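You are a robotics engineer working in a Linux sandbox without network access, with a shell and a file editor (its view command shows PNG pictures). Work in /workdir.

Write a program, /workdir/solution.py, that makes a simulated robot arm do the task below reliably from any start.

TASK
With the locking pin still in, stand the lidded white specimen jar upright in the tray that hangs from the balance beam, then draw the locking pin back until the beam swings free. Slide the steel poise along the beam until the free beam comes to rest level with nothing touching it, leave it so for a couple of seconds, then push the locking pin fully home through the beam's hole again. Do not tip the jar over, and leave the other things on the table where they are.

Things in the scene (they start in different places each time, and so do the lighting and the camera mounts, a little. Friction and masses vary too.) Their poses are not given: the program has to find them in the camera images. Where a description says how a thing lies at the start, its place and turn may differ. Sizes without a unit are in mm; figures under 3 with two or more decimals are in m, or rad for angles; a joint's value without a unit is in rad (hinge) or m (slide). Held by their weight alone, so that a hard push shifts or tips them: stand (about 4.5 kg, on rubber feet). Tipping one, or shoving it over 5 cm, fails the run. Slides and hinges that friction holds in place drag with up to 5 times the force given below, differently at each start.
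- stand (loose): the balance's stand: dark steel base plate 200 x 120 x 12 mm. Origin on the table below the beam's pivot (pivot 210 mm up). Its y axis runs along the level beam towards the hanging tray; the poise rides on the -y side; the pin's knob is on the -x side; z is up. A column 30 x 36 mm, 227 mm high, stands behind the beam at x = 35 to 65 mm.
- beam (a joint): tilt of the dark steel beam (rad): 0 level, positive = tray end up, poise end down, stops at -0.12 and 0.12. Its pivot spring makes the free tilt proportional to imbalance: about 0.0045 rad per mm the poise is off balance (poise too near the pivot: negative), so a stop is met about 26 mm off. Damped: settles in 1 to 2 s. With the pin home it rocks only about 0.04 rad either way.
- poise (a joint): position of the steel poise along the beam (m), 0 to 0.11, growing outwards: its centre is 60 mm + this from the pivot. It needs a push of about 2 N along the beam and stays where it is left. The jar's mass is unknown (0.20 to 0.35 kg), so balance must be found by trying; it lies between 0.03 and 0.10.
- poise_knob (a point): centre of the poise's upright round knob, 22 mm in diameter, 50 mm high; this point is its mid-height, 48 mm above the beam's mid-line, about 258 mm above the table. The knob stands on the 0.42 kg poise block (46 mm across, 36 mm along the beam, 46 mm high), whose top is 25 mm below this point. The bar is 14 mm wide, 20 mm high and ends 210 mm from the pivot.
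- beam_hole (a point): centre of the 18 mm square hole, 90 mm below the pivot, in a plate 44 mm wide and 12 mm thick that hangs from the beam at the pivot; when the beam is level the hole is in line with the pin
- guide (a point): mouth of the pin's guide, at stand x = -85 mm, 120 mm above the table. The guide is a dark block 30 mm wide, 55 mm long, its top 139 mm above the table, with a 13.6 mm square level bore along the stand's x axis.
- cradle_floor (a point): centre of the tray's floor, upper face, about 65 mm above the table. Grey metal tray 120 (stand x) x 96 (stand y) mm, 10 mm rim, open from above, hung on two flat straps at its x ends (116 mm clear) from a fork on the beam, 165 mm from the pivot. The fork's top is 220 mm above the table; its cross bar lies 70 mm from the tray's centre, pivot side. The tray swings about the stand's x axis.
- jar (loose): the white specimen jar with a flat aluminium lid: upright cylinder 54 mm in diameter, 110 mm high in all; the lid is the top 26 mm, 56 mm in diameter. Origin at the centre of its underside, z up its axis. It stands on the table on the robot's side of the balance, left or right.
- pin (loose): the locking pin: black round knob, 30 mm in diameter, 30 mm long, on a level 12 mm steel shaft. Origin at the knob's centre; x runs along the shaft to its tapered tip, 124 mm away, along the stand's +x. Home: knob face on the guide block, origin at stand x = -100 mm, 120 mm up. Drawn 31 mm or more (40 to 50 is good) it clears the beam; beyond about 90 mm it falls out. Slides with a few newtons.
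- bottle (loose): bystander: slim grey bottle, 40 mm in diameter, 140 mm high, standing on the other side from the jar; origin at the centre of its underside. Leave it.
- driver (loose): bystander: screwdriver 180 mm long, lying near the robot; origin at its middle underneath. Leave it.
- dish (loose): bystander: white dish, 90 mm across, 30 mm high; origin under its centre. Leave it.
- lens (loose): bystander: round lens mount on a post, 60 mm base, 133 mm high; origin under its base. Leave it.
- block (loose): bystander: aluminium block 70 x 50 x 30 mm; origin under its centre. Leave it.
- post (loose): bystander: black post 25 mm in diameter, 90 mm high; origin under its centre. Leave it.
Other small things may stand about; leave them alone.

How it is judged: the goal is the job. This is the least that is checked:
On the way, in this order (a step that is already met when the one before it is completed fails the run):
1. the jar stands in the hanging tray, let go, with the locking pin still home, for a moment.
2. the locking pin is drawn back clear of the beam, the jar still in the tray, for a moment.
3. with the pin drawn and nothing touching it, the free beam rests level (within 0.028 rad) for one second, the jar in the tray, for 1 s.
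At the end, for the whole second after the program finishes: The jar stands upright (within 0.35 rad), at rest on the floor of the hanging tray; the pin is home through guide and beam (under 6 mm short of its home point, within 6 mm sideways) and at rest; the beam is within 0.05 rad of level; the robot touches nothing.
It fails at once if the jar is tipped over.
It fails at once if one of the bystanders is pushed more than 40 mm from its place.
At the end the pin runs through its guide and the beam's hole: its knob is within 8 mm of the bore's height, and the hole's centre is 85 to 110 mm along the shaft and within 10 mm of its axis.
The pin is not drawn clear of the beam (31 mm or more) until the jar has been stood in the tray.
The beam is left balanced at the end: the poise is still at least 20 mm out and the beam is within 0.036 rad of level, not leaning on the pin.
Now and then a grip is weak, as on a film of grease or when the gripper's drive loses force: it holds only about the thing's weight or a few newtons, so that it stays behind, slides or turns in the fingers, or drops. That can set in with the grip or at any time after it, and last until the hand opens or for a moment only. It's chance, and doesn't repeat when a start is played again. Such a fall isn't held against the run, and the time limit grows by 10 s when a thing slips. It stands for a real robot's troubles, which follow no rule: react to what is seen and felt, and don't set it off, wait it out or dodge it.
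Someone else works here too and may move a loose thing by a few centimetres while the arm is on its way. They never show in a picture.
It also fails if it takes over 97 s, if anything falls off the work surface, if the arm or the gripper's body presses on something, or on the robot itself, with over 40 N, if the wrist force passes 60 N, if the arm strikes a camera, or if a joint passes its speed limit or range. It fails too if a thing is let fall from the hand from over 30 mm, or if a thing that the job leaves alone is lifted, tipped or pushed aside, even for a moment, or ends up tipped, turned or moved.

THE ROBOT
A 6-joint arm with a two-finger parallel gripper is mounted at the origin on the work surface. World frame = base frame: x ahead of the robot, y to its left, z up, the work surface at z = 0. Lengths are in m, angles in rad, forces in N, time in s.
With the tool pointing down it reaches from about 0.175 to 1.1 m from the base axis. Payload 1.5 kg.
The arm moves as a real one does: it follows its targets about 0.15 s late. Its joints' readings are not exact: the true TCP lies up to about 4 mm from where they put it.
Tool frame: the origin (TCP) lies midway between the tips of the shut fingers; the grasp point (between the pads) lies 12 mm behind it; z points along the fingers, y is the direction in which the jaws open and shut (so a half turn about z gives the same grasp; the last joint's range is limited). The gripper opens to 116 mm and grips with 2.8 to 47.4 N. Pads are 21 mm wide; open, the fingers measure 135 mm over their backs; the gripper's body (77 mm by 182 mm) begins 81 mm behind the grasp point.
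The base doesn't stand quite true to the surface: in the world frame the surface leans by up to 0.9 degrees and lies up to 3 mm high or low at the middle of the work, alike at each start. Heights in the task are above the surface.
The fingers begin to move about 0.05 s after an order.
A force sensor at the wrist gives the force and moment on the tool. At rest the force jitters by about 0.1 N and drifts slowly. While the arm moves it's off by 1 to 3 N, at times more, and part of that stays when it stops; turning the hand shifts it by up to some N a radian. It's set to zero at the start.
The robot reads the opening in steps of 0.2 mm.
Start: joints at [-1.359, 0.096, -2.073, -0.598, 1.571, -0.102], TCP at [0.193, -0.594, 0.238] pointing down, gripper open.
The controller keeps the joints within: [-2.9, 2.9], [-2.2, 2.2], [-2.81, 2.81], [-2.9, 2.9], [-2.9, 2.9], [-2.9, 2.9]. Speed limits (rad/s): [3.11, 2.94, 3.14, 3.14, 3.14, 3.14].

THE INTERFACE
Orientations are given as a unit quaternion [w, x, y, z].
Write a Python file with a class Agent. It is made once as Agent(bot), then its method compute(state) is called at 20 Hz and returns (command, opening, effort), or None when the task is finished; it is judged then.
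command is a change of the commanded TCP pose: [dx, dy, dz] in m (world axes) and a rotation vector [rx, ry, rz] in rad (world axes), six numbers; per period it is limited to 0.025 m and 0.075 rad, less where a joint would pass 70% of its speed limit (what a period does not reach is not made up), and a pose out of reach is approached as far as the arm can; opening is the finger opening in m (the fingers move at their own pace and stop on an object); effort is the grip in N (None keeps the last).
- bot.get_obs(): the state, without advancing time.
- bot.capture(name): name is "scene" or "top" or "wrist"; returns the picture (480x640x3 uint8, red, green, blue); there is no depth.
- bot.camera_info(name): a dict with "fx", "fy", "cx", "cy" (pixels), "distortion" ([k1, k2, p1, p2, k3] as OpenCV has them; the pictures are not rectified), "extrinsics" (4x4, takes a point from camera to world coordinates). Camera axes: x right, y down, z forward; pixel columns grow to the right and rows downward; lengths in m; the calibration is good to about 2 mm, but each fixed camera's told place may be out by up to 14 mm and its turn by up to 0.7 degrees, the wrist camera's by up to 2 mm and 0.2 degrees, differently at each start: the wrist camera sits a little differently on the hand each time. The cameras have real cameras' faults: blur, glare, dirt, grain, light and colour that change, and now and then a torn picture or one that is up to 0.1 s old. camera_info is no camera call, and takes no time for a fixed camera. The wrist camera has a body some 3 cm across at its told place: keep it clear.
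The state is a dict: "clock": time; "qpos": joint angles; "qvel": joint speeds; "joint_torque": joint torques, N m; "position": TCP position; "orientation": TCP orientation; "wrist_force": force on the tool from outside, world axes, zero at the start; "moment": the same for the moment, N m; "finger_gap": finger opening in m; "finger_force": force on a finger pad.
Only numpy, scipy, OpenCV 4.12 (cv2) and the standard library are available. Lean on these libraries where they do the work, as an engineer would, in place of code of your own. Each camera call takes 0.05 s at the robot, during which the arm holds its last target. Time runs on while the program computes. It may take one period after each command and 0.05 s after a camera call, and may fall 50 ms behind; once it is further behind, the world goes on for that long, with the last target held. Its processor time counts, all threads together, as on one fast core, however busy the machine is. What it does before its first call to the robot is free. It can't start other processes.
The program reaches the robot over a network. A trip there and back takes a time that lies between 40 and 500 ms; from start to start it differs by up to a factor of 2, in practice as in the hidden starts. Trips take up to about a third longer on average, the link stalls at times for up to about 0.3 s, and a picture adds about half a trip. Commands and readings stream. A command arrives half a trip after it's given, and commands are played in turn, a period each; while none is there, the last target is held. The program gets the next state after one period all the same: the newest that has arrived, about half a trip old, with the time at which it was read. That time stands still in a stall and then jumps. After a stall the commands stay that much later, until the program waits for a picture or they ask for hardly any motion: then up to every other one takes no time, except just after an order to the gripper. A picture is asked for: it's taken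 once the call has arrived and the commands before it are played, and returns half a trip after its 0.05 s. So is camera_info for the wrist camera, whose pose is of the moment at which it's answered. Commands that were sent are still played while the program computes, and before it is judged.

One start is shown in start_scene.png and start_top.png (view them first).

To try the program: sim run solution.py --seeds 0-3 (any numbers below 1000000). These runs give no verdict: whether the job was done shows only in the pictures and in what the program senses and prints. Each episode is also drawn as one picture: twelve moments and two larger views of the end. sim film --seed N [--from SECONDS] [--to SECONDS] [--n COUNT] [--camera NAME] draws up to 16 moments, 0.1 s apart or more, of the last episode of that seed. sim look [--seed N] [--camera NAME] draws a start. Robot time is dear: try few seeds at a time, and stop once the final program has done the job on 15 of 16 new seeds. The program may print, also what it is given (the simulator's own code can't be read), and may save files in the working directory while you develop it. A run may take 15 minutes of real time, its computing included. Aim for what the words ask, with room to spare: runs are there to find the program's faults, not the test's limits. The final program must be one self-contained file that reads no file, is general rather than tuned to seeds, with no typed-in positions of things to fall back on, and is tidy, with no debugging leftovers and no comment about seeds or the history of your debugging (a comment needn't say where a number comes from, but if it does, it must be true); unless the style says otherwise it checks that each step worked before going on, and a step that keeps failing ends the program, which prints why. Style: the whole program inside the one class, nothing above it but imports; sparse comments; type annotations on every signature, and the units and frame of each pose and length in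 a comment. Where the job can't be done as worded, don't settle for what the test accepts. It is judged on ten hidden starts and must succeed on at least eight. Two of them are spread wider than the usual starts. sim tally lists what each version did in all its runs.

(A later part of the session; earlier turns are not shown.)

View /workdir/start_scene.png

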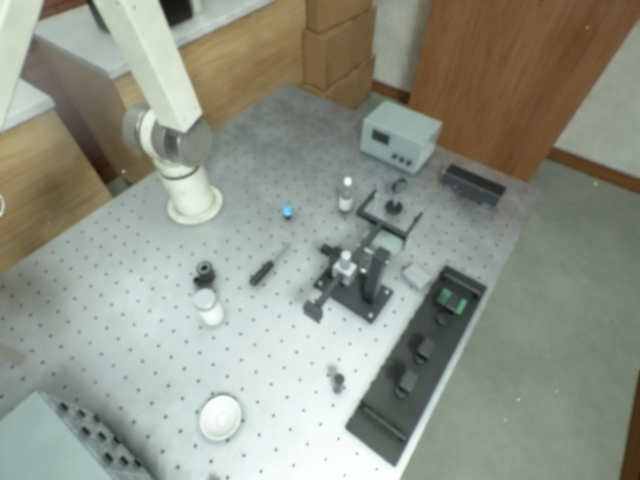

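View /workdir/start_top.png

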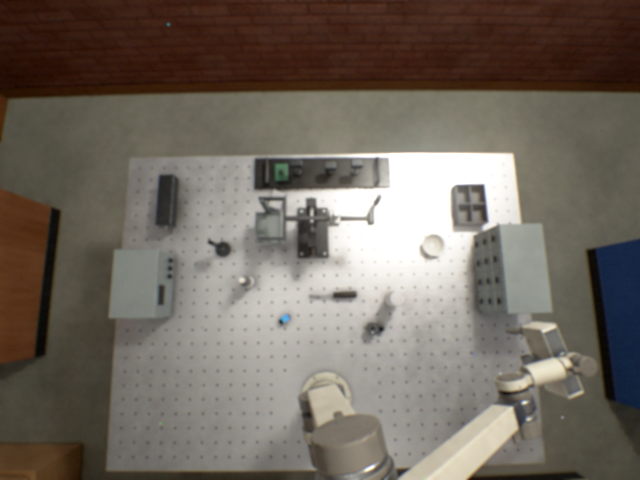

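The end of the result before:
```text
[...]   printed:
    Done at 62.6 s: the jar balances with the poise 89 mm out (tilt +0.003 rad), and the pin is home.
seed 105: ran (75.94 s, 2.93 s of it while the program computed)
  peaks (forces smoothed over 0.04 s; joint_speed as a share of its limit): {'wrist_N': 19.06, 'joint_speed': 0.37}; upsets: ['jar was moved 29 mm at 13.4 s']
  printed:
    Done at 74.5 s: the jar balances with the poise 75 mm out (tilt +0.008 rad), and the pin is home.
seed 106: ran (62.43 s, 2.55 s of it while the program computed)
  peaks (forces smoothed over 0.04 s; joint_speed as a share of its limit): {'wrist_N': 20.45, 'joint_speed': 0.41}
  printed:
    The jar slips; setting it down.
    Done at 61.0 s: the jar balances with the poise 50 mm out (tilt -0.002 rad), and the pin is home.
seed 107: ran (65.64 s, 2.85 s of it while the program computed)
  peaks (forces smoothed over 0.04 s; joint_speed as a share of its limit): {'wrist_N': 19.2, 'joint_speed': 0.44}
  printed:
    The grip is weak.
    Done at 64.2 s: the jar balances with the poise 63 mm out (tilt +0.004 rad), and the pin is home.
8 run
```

```bash
cd /workdir; sim run solution.py --seeds 108-115 | grep -v drawn; ls -t pics | head -18
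```

```text
seed 108: ran (63.22 s, 3.07 s of it while the program computed)
  peaks (forces smoothed over 0.04 s; joint_speed as a share of its limit): {'wrist_N': 19.82, 'joint_speed': 0.4}; upsets: ['jar was moved 27 mm at 12.9 s']
  printed:
    Done at 61.7 s: the jar balances with the poise 91 mm out (tilt +0.004 rad), and the pin is home.
seed 109: ran (63.77 s, 2.78 s of it while the program computed)
  peaks (forces smoothed over 0.04 s; joint_speed as a share of its limit): {'wrist_N': 19.94, 'joint_speed': 0.37}
  printed:
    The grip is weak.
    Done at 62.3 s: the jar balances with the poise 96 mm out (tilt +0.008 rad), and the pin is home.
seed 110: ran (55.65 s, 2.81 s of it while the program computed)
  peaks (forces smoothed over 0.04 s; joint_speed as a share of its limit): {'wrist_N': 21.14, 'joint_speed': 0.36}
  printed:
    Done at 54.2 s: the jar balances with the poise 69 mm out (tilt -0.001 rad), and the pin is home.
seed 111: ran (55.66 s, 2.62 s of it while the program computed)
  peaks (forces smoothed over 0.04 s; joint_speed as a share of its limit): {'wrist_N': 20.74, 'joint_speed': 0.39}
  printed:
    Done at 54.2 s: the jar balances with the poise 61 mm out (tilt +0.008 rad), and the pin is home.
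seed 112: ran (71.69 s, 3.23 s of it while the program computed)
  peaks (forces smoothed over 0.04 s; joint_speed as a share of its limit): {'wrist_N': 19.44, 'joint_speed': 0.38}
  printed:
    The pin is not clear of the beam yet.
    Done at 70.2 s: the jar balances with the poise 81 mm out (tilt +0.002 rad), and the pin is home.
seed 113: ran (55.83 s, 2.48 s of it while the program computed)
  peaks (forces smoothed over 0.04 s; joint_speed as a share of its limit): {'wrist_N': 23.11, 'joint_speed': 0.38}
  printed:
    Done at 54.4 s: the jar balances with the poise 96 mm out (tilt +0.006 rad), and the pin is home.
seed 114: ran (56.09 s, 2.64 s of it while the program computed)
  peaks (forces smoothed over 0.04 s; joint_speed as a share of its limit): {'wrist_N': 19.47, 'joint_speed': 0.42}
  printed:
    Done at 54.6 s: the jar balances with the poise 81 mm out (tilt +0.007 rad), and the pin is home.
seed 115: ran (55.82 s, 2.42 s of it while the program computed)
  peaks (forces smoothed over 0.04 s; joint_speed as a share of its limit): {'wrist_N': 20.0, 'joint_speed': 0.37}
  printed:
    Done at 54.4 s: the jar balances with the poise 58 mm out (tilt +0.004 rad), and the pin is home.
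8 run
film_66_115.png
film_66_114.png
film_66_113.png
film_66_112.png
film_66_111.png
film_66_110.png
film_66_109.png
film_66_108.png
film_58_107.png
film_58_106.png
film_58_105.png
film_58_104.png
film_58_103.png
film_58_102.png
film_58_101.png
film_58_100.png
part_2_23.png
film_50_23.png
```

```bash
cd /workdir; python3 - <<'E'
import cv2,glob,numpy as np
W=[];S=[]
for s in range(100,116):
    im=cv2.imread(glob.glob(f'pics/film_*_{s}.png')[0])
    w=cv2.resize(im[675:1035,0:600],(480,288),interpolation=cv2.INTER_AREA); w=(255*(w/255)**.7).astype('u1'); cv2.putText(w,str(s),(5,280),0,.7,(0,255,255),2); W.append(w)
    a,b=im[0:225,0:300],im[450:675,900:1200]
    g=lambda x:(lambda y:y/cv2.GaussianBlur(y,(0,0),12))(cv2.cvtColor(x,6).astype('f4')+10)
    m=np.clip(np.dstack([g(b),g(b),g(a)])*150,0,255).astype('u1'); m=cv2.resize(m[30:225,40:280],None,fx=2,fy=2,interpolation=cv2.INTER_CUBIC); cv2.putText(m,str(s),(5,380),0,.7,(0,255,255),2);S.append(m)
for n,L in(('m0',W),('m1',S)): cv2.imwrite(f'd/{n}.png',np.vstack([np.hstack(L[i:i+4]) for i in range(0,16,4)]))
E
sim tally | tail -25; python3 - <<'E'
import ast
t=ast.parse(open('/workdir/solution.py').read())
print([type(n).__name__ for n in t.body])
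print('unannotated',[f.name for f in ast.walk(t) if isinstance(f,ast.FunctionDef) and (f.returns is None or any(a.annotation is None and a.arg!='self' for a in f.args.args))],sum(isinstance(f,ast.Lambda) for f in ast.walk(t)))
E
grep -n -i -e seed -e debug -e 'open(' solution.py; wc -l solution.py
```

View /workdir/d/m0.png

View /workdir/d/m1.png

```text
versions 1-1: 1 runs
version 2, survey.py: 3 runs, on seeds 0-2; peak wrist force 2 N, highest fall 0 mm, largest shift of a thing to be left alone 0 mm
version 3, dev.py: 1 runs, on seeds 0; peak wrist force 22 N, highest fall 3 mm, largest shift of a thing to be left alone 0 mm
version 4, dev.py: 1 runs, on seeds 0; peak wrist force 17 N, highest fall 1 mm, largest shift of a thing to be left alone 0 mm
version 5, dev.py: 8 runs, on seeds 0-5; peak wrist force 51 N, highest fall 1 mm, largest shift of a thing to be left alone 0 mm
version 6, dev.py: 4 runs, on seeds 2-3,6-7; peak wrist force 22 N, highest fall 1 mm, largest shift of a thing to be left alone 0 mm
version 7, dev.py: 8 runs, on seeds 8-15; peak wrist force 22 N, highest fall 1 mm, largest shift of a thing to be left alone 0 mm
version 8, dev2.py: 16 runs, on seeds 0,5,13,15-27; peak wrist force 2 N, highest fall 0 mm, largest shift of a thing to be left alone 0 mm
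version 9, dev.py: 4 runs, on seeds 15,18,24,27; peak wrist force 20 N, highest fall 2 mm, largest shift of a thing to be left alone 0 mm
version 10, dev.py: 2 runs, on seeds 24,27; peak wrist force 19 N, highest fall 1 mm, largest shift of a thing to be left alone 0 mm
version 11, dev3.py: 1 runs, on seeds 7; peak wrist force 23 N, highest fall 0 mm, largest shift of a thing to be left alone 0 mm
version 12, dev3.py: 1 runs, on seeds 23; peak wrist force 5 N, highest fall 0 mm, largest shift of a thing to be left alone 0 mm
version 13, solution.py as it stands: 16 runs, on seeds 100-115; peak wrist force 23 N, highest fall 1 mm, largest shift of a thing to be left alone 0 mm
['ImportFrom', 'ImportFrom', 'ImportFrom', 'ImportFrom', 'Import', 'Import', 'ImportFrom', 'ClassDef']
unannotated [] 0
940 solution.py
```

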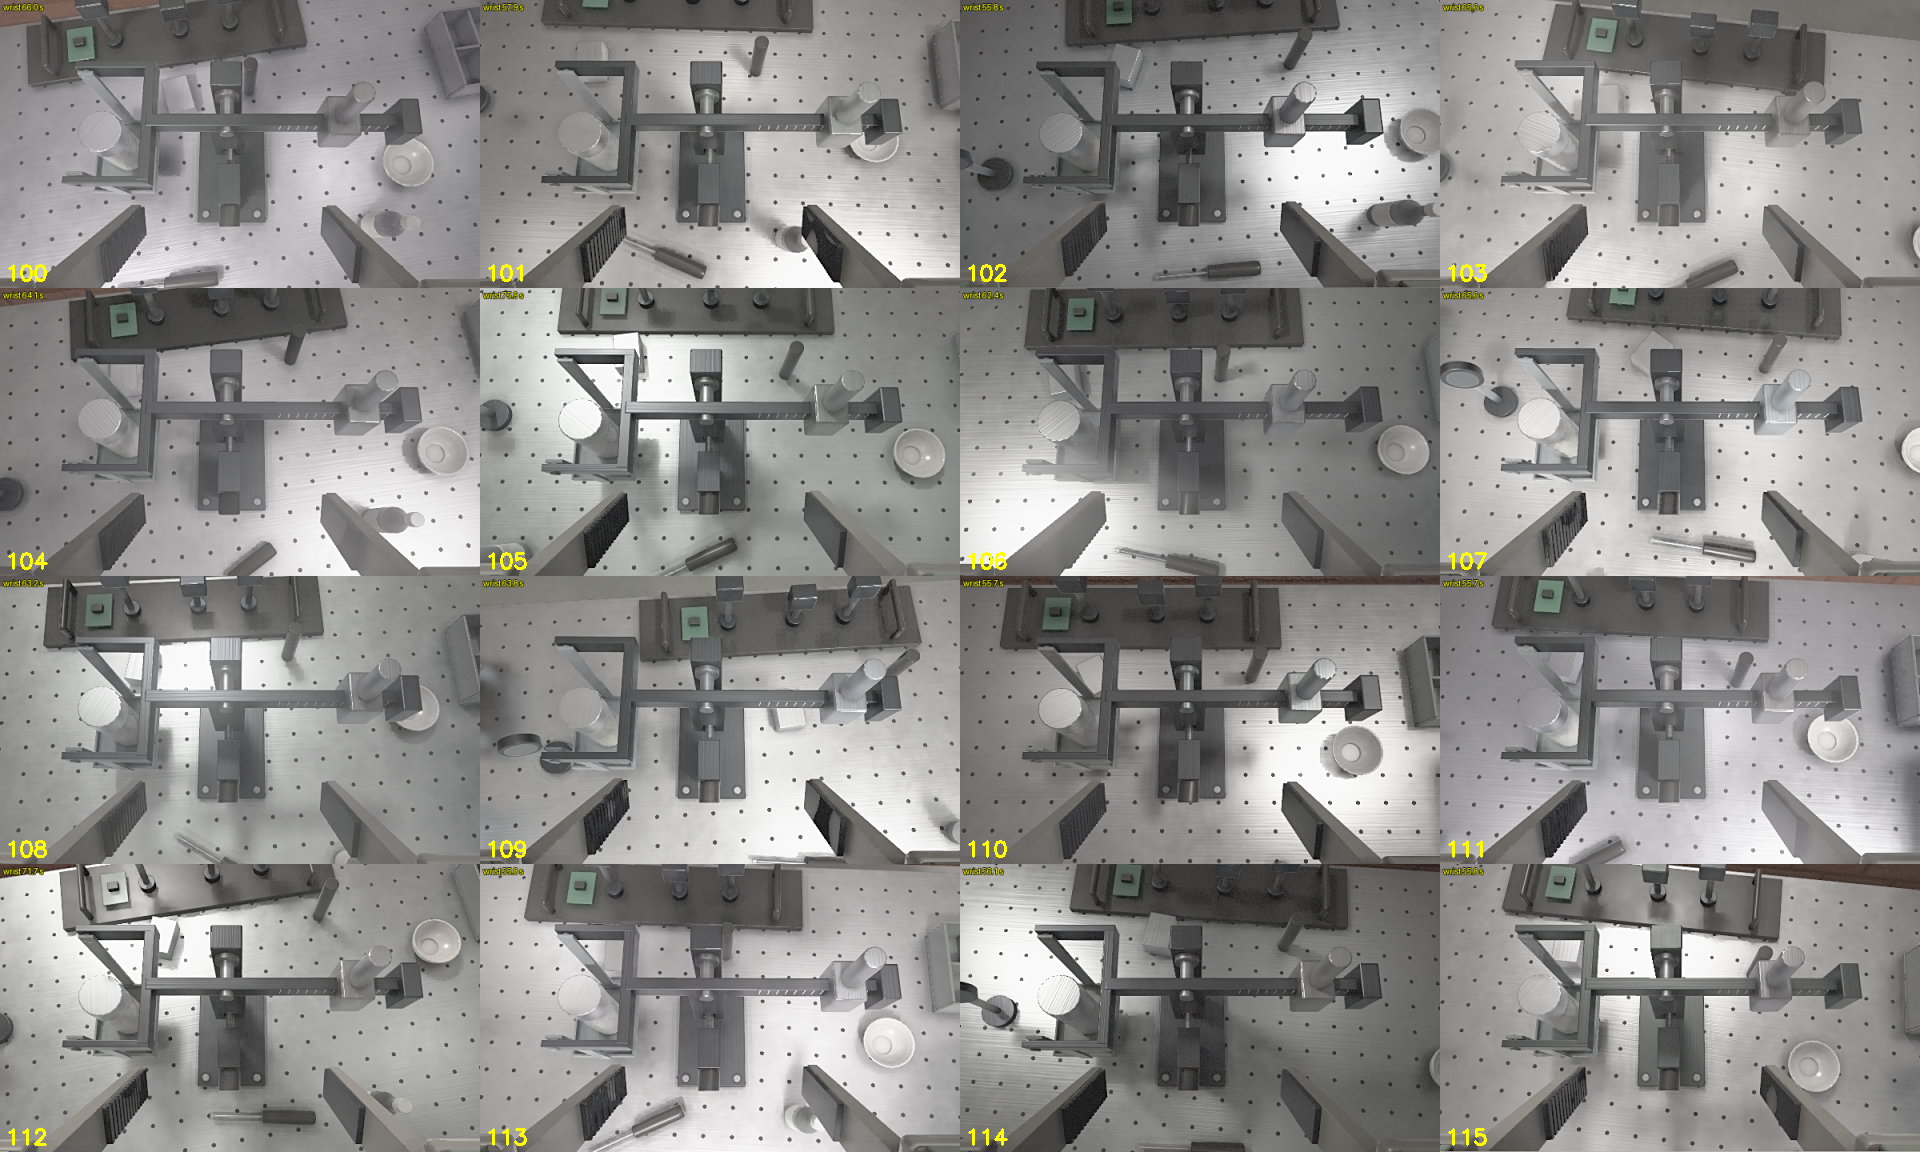

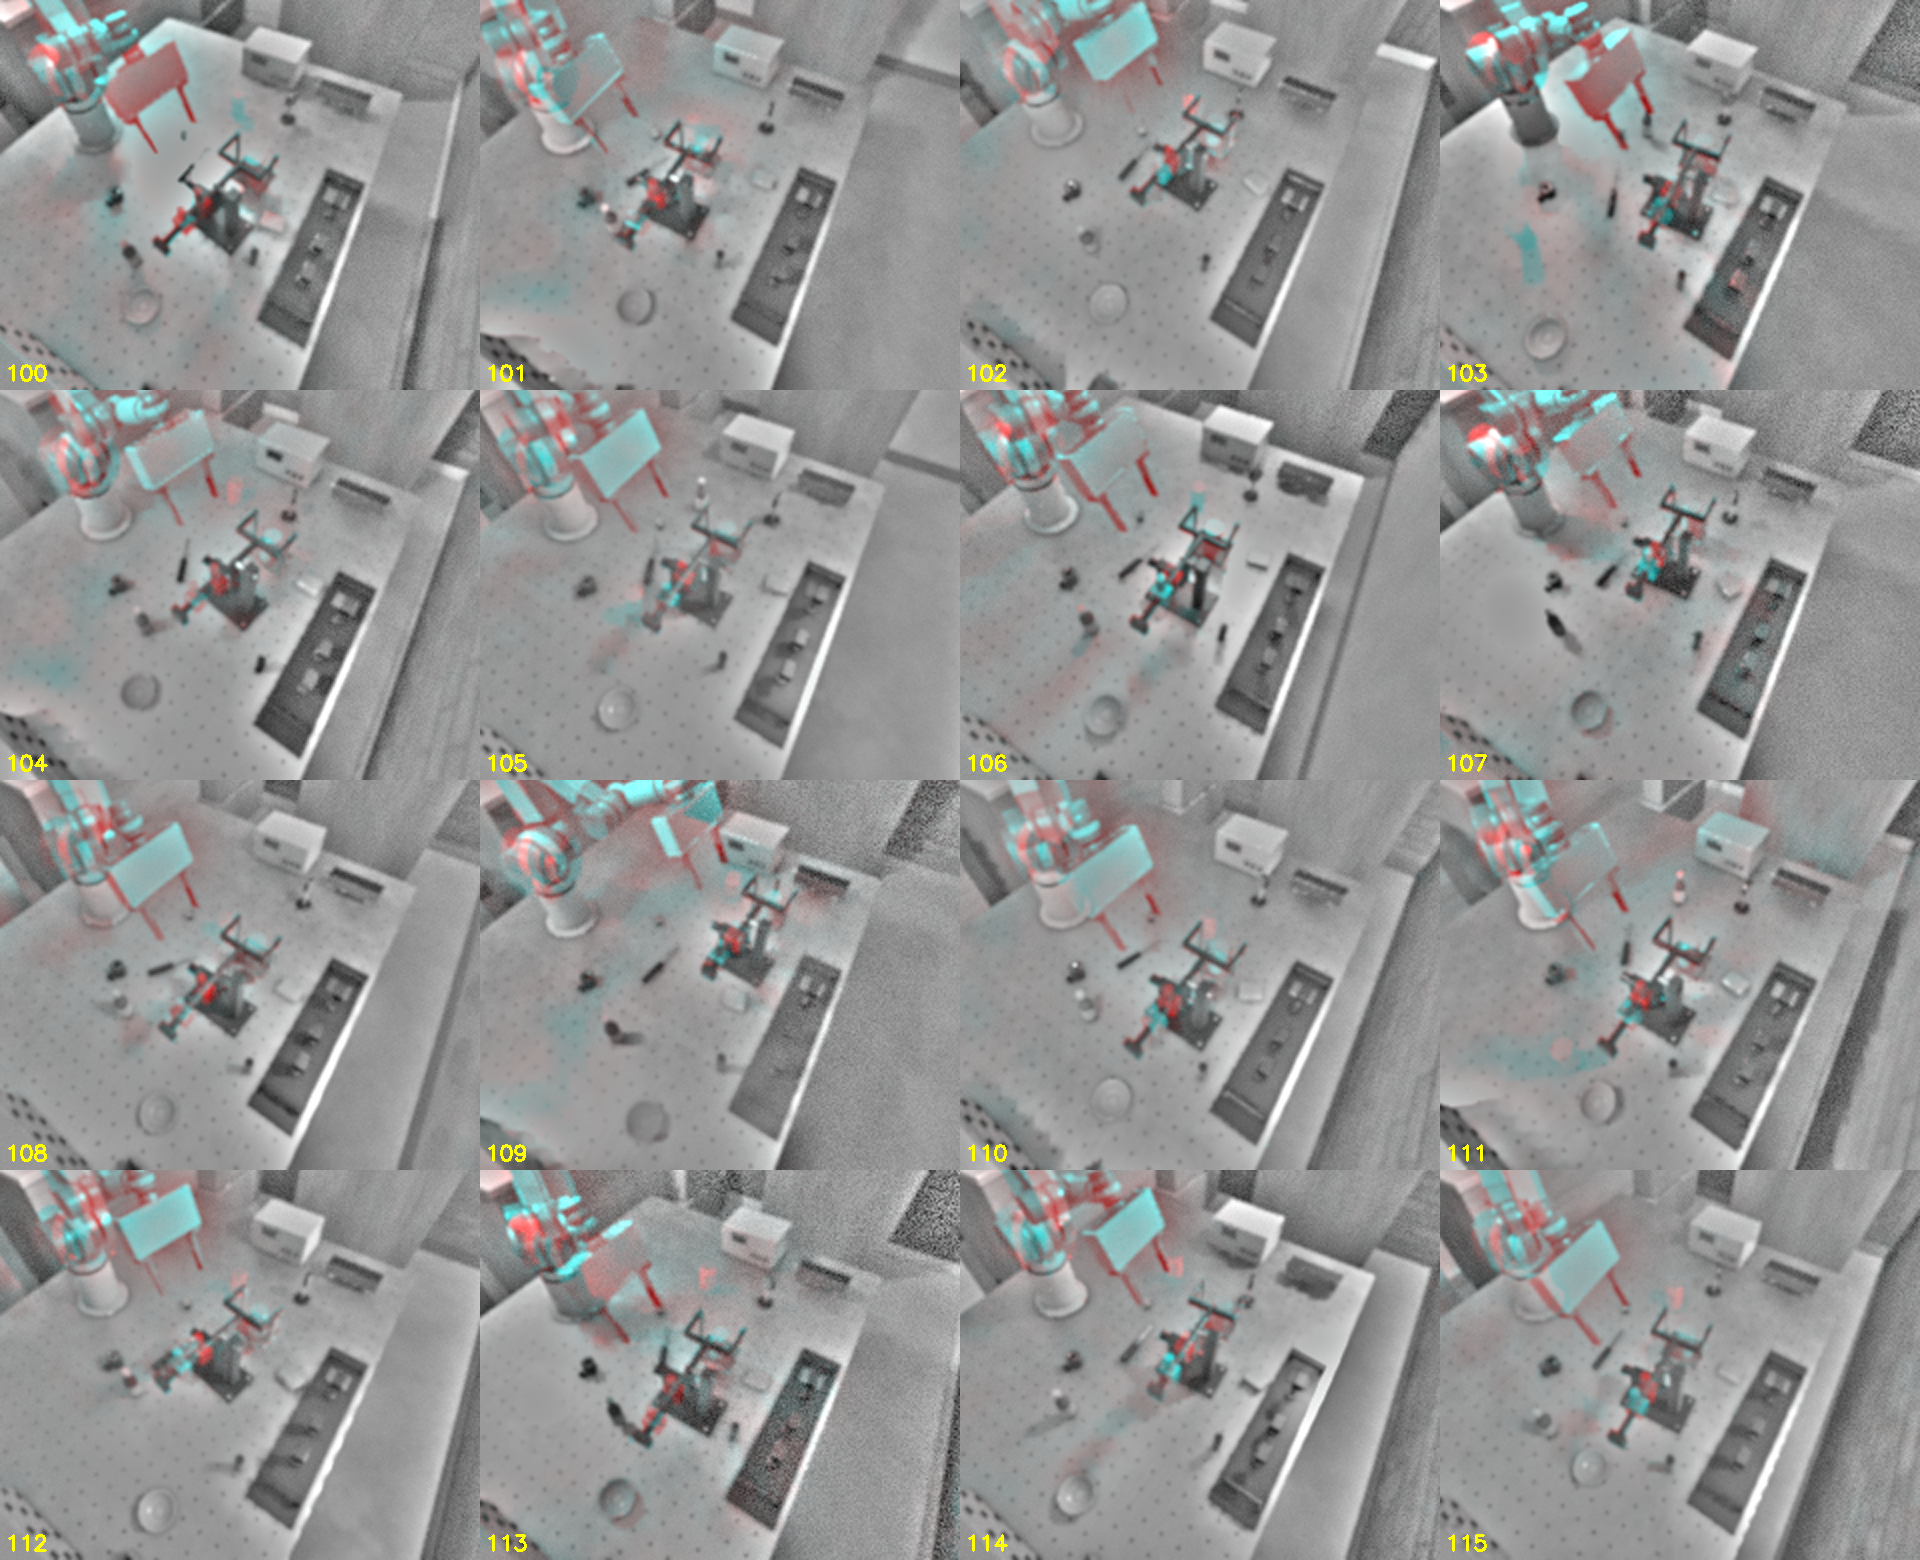

